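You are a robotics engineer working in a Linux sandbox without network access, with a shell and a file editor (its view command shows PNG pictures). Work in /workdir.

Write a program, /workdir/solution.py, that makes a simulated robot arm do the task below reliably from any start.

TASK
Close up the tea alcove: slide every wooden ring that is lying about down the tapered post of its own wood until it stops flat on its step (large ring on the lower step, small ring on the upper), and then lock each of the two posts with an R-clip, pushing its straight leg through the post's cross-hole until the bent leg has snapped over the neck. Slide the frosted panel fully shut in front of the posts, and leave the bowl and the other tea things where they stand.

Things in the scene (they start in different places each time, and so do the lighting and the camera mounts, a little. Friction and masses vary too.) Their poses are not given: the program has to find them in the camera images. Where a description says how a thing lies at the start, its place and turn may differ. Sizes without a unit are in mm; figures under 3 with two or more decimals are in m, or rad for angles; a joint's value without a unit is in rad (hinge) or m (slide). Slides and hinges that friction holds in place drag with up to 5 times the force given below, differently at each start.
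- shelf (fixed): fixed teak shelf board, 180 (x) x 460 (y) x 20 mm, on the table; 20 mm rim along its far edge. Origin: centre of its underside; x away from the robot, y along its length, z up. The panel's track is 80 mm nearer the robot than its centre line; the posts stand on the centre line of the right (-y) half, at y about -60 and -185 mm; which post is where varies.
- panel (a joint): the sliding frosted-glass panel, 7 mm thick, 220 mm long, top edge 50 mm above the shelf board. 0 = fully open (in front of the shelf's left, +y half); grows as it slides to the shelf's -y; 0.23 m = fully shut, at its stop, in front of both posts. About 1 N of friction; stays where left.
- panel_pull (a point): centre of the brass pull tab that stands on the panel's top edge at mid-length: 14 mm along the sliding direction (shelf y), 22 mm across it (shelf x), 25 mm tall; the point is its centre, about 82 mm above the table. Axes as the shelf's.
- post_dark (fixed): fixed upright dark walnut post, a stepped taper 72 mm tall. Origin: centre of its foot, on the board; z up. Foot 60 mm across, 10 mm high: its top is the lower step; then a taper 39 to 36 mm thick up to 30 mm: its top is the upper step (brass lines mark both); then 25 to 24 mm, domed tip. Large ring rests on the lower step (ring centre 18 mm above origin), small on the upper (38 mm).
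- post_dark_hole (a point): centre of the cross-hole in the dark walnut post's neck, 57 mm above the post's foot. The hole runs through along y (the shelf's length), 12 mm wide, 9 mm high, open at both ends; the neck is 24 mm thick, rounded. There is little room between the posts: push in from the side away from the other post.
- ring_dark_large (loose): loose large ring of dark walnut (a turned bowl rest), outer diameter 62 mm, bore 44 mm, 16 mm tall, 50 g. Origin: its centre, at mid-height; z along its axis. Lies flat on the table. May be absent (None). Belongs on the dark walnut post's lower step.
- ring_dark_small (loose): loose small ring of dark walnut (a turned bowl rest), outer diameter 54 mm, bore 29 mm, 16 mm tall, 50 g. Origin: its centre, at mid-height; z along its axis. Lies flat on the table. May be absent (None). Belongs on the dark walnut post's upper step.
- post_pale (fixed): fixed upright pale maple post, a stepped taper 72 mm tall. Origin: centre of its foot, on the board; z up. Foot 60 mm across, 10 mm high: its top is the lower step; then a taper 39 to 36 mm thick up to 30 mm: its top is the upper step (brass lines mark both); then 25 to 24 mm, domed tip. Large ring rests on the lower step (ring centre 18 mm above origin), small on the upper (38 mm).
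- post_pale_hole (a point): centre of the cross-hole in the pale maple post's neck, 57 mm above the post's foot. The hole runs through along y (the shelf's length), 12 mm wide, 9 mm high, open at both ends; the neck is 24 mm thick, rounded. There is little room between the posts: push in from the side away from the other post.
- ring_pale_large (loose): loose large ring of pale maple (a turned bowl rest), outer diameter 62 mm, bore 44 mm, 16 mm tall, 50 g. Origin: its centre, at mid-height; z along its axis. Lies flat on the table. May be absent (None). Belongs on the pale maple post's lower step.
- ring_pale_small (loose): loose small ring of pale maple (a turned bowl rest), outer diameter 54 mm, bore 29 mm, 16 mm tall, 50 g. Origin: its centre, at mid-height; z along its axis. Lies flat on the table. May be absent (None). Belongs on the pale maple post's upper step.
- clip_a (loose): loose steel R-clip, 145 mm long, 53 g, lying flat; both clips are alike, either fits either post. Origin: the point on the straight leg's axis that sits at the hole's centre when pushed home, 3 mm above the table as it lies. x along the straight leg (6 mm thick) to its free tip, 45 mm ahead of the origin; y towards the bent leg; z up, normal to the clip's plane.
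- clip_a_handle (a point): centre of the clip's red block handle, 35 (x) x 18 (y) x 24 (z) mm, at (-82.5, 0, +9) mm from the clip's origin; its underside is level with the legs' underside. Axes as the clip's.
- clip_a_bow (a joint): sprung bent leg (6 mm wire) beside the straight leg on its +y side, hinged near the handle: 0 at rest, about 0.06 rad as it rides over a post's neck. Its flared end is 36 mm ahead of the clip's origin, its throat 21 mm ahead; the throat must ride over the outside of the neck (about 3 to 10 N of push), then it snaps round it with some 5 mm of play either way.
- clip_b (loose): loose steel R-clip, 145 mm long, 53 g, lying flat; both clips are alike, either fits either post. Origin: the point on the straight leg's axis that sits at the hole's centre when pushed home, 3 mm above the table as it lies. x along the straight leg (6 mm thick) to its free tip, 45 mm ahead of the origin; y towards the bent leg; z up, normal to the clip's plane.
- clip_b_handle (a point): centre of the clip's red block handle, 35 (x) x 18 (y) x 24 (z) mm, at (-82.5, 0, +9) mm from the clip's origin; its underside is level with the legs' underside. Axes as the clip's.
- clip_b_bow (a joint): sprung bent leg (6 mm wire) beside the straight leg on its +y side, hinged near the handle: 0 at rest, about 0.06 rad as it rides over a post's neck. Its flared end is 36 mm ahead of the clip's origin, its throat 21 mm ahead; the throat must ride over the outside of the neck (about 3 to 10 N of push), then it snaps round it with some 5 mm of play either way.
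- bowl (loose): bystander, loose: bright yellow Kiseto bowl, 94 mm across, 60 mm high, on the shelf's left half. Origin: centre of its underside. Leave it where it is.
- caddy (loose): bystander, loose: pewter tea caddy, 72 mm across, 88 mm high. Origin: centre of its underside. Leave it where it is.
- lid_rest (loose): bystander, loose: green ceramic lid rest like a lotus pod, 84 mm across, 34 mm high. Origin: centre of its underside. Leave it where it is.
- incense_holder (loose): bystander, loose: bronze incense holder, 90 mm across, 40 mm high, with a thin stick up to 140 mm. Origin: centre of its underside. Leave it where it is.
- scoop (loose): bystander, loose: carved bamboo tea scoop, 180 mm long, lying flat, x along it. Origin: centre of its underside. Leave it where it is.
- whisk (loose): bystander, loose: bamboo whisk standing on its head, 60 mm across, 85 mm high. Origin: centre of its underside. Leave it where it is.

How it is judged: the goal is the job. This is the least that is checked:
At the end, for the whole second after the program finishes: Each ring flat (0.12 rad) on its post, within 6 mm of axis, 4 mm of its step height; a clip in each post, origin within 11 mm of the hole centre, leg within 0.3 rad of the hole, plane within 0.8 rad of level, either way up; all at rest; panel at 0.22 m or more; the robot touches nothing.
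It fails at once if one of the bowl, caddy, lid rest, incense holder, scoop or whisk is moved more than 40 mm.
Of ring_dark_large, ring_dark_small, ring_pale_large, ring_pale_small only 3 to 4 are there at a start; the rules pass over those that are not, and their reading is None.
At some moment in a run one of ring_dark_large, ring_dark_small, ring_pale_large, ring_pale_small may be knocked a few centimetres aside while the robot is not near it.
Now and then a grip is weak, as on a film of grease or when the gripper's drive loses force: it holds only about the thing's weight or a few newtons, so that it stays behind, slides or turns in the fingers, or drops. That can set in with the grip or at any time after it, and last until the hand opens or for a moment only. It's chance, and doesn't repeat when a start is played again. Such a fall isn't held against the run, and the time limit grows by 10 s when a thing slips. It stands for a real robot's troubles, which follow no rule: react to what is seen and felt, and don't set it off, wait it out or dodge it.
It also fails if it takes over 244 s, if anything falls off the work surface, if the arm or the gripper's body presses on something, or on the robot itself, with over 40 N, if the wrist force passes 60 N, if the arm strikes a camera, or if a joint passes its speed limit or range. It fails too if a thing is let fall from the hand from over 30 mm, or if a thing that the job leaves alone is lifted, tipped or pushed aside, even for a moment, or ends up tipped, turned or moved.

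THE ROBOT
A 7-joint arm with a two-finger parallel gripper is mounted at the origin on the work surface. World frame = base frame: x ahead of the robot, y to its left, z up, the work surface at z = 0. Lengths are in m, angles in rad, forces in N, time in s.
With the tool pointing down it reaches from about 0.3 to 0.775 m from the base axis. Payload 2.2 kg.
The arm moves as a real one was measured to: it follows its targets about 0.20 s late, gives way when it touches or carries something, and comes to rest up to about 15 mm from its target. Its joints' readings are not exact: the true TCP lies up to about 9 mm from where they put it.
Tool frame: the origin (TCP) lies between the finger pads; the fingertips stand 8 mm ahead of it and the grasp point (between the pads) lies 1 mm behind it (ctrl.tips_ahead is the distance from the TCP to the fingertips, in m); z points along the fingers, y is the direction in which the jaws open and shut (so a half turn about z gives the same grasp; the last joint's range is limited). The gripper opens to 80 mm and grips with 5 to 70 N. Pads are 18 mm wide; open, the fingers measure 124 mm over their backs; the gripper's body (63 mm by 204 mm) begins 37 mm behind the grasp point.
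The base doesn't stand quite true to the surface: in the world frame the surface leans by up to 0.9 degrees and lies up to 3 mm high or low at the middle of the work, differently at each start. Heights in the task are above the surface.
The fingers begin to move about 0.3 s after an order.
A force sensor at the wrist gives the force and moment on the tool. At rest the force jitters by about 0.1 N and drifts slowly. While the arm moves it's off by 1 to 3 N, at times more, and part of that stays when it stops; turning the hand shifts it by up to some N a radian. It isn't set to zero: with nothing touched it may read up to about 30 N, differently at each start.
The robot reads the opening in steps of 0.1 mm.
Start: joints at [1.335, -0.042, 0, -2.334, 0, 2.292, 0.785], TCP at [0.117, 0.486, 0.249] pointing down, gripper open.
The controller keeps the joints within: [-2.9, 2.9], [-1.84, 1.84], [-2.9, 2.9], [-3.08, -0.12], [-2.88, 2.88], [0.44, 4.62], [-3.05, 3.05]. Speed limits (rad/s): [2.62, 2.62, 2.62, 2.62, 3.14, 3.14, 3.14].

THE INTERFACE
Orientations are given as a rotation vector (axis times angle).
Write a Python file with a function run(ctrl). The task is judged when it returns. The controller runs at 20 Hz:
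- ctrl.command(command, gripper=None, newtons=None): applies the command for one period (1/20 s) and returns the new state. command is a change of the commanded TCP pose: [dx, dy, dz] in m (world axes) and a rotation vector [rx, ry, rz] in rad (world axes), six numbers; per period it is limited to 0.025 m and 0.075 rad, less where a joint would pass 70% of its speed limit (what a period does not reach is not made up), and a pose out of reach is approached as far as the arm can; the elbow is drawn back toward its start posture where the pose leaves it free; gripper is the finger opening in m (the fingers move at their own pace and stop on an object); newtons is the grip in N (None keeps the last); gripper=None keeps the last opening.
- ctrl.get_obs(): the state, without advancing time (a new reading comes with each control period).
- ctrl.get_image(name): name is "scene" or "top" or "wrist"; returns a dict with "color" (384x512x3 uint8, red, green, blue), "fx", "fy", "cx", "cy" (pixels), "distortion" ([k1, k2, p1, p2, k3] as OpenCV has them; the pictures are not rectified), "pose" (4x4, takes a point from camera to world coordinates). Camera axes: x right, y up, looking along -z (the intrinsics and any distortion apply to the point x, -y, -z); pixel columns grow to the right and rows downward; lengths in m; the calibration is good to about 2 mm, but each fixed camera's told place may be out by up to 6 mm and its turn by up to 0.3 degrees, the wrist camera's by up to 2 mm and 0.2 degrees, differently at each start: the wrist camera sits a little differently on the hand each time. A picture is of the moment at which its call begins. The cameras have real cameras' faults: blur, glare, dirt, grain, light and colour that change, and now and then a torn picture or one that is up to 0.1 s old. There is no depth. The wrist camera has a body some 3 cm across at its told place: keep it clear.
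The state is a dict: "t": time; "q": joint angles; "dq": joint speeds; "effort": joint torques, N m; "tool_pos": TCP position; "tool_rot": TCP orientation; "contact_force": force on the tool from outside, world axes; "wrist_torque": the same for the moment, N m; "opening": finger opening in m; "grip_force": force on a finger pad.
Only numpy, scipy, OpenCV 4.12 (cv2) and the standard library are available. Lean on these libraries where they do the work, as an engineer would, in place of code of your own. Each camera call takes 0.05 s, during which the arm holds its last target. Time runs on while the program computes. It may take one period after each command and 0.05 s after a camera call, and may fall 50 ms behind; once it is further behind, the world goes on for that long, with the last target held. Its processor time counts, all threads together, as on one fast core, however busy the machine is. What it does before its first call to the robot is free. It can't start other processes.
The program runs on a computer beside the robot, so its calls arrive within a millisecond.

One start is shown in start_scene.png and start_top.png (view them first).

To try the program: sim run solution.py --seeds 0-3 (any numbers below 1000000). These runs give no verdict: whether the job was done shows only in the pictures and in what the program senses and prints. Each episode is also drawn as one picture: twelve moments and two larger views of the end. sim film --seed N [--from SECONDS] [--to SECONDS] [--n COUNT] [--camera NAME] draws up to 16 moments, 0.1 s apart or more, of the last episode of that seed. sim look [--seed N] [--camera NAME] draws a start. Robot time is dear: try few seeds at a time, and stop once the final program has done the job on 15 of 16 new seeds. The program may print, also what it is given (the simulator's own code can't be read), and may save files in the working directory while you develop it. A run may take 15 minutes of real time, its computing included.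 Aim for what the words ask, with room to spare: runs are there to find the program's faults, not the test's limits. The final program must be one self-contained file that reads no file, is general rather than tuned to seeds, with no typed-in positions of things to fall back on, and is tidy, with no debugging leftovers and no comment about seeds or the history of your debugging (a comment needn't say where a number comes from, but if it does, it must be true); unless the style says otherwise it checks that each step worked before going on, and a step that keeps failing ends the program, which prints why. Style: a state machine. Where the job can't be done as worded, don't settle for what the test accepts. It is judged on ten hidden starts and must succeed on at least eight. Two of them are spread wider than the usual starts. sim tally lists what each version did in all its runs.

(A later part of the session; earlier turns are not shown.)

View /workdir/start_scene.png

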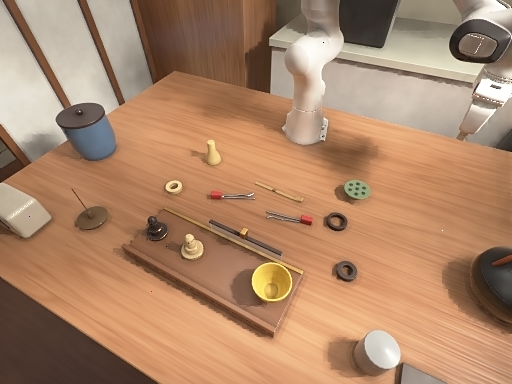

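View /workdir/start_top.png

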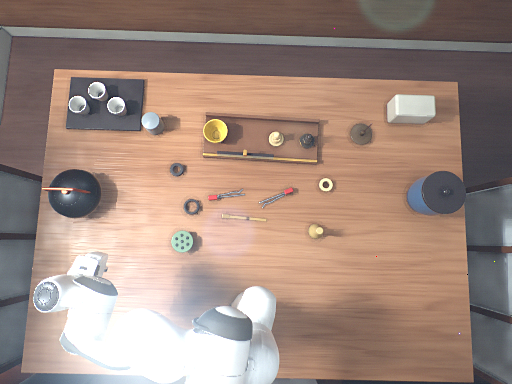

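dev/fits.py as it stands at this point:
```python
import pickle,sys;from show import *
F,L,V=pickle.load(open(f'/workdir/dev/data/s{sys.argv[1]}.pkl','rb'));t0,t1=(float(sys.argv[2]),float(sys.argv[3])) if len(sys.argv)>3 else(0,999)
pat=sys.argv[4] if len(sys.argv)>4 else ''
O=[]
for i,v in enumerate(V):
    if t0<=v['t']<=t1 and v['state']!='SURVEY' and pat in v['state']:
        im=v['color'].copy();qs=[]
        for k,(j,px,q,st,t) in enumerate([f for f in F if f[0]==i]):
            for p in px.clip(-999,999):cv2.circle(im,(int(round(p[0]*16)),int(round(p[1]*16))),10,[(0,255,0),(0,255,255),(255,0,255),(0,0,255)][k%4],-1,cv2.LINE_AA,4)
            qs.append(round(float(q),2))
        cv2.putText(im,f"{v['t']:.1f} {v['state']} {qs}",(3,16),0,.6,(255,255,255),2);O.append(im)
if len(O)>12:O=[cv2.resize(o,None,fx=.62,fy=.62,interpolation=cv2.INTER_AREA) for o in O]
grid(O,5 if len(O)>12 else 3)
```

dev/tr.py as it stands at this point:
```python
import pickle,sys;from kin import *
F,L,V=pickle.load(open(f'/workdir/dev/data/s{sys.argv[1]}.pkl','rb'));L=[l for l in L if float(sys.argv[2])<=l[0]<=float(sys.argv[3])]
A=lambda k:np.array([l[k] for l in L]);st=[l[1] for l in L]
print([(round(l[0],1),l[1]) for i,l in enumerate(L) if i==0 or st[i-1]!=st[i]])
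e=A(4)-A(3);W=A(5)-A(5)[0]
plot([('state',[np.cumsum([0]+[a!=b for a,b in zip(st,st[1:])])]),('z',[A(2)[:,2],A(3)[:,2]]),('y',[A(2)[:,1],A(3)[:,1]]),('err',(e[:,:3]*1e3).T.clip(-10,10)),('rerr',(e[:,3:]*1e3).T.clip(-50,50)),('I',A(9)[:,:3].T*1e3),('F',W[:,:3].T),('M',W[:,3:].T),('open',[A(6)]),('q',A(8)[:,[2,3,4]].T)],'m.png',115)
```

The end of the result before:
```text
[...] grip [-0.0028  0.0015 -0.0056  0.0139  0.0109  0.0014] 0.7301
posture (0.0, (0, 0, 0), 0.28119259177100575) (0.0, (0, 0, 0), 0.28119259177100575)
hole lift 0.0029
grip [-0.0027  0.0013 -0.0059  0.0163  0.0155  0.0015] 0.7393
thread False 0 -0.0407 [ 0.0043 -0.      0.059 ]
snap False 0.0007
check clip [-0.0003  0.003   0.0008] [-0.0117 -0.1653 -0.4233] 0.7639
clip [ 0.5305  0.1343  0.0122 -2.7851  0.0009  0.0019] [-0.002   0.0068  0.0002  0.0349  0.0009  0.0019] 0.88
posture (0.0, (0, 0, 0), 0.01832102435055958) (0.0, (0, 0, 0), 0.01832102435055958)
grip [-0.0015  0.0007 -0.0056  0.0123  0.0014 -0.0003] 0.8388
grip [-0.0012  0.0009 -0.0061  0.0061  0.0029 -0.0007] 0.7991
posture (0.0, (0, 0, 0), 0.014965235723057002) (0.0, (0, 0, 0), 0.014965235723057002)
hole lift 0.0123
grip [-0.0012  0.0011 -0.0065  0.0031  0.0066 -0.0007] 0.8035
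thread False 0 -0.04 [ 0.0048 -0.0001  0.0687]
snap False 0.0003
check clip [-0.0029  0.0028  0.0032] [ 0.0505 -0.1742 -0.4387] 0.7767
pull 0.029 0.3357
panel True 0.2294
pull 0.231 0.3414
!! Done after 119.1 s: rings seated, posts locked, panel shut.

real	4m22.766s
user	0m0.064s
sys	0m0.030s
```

```bash
cd /workdir/dev; for s in 17 19 11; do python3 fits.py $s 0 44.5 MEASURE; cp ../m.png ../k$s.png; done; python3 -c "
import cv2,numpy as np
I=[cv2.imread(f'../k{s}.png') for s in(17,19,11)];cv2.imwrite('../m2.png',np.vstack([i[:384] for i in I]))"; rm ../k*.png; python3 tr.py 20 94 101; cp ../m.png ../m3.png; grep STATE data/s20.txt | tail -8;grep STATE data/s17.txt | tail -8; python3 tr.py 20 135 152
```

View /workdir/m2.png

View /workdir/m3.png

View /workdir/m.png

```text
[(94.0, 'SIGHT_CLIP'), (96.0, 'GRASP')]
STATE GRASP 132.1
STATE CARRY_CLIP 136.0
STATE TOUCH_POST 139.7
STATE THREAD_CLIP 142.6
STATE SNAP_CLIP 146.0
STATE CHECK_CLIP 148.3
STATE CHOOSE 149.9
STATE SHUT_PANEL 149.9
STATE GRASP 98.1
STATE CARRY_CLIP 101.9
STATE TOUCH_POST 105.7
STATE THREAD_CLIP 109.5
STATE SNAP_CLIP 111.8
STATE CHECK_CLIP 114.7
STATE CHOOSE 116.3
STATE SHUT_PANEL 116.3
[(135.0, 'GRASP'), (136.2, 'CARRY_CLIP'), (139.8, 'TOUCH_POST'), (142.7, 'THREAD_CLIP'), (146.0, 'SNAP_CLIP'), (148.4, 'CHECK_CLIP'), (150.1, 'SHUT_PANEL')]
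```

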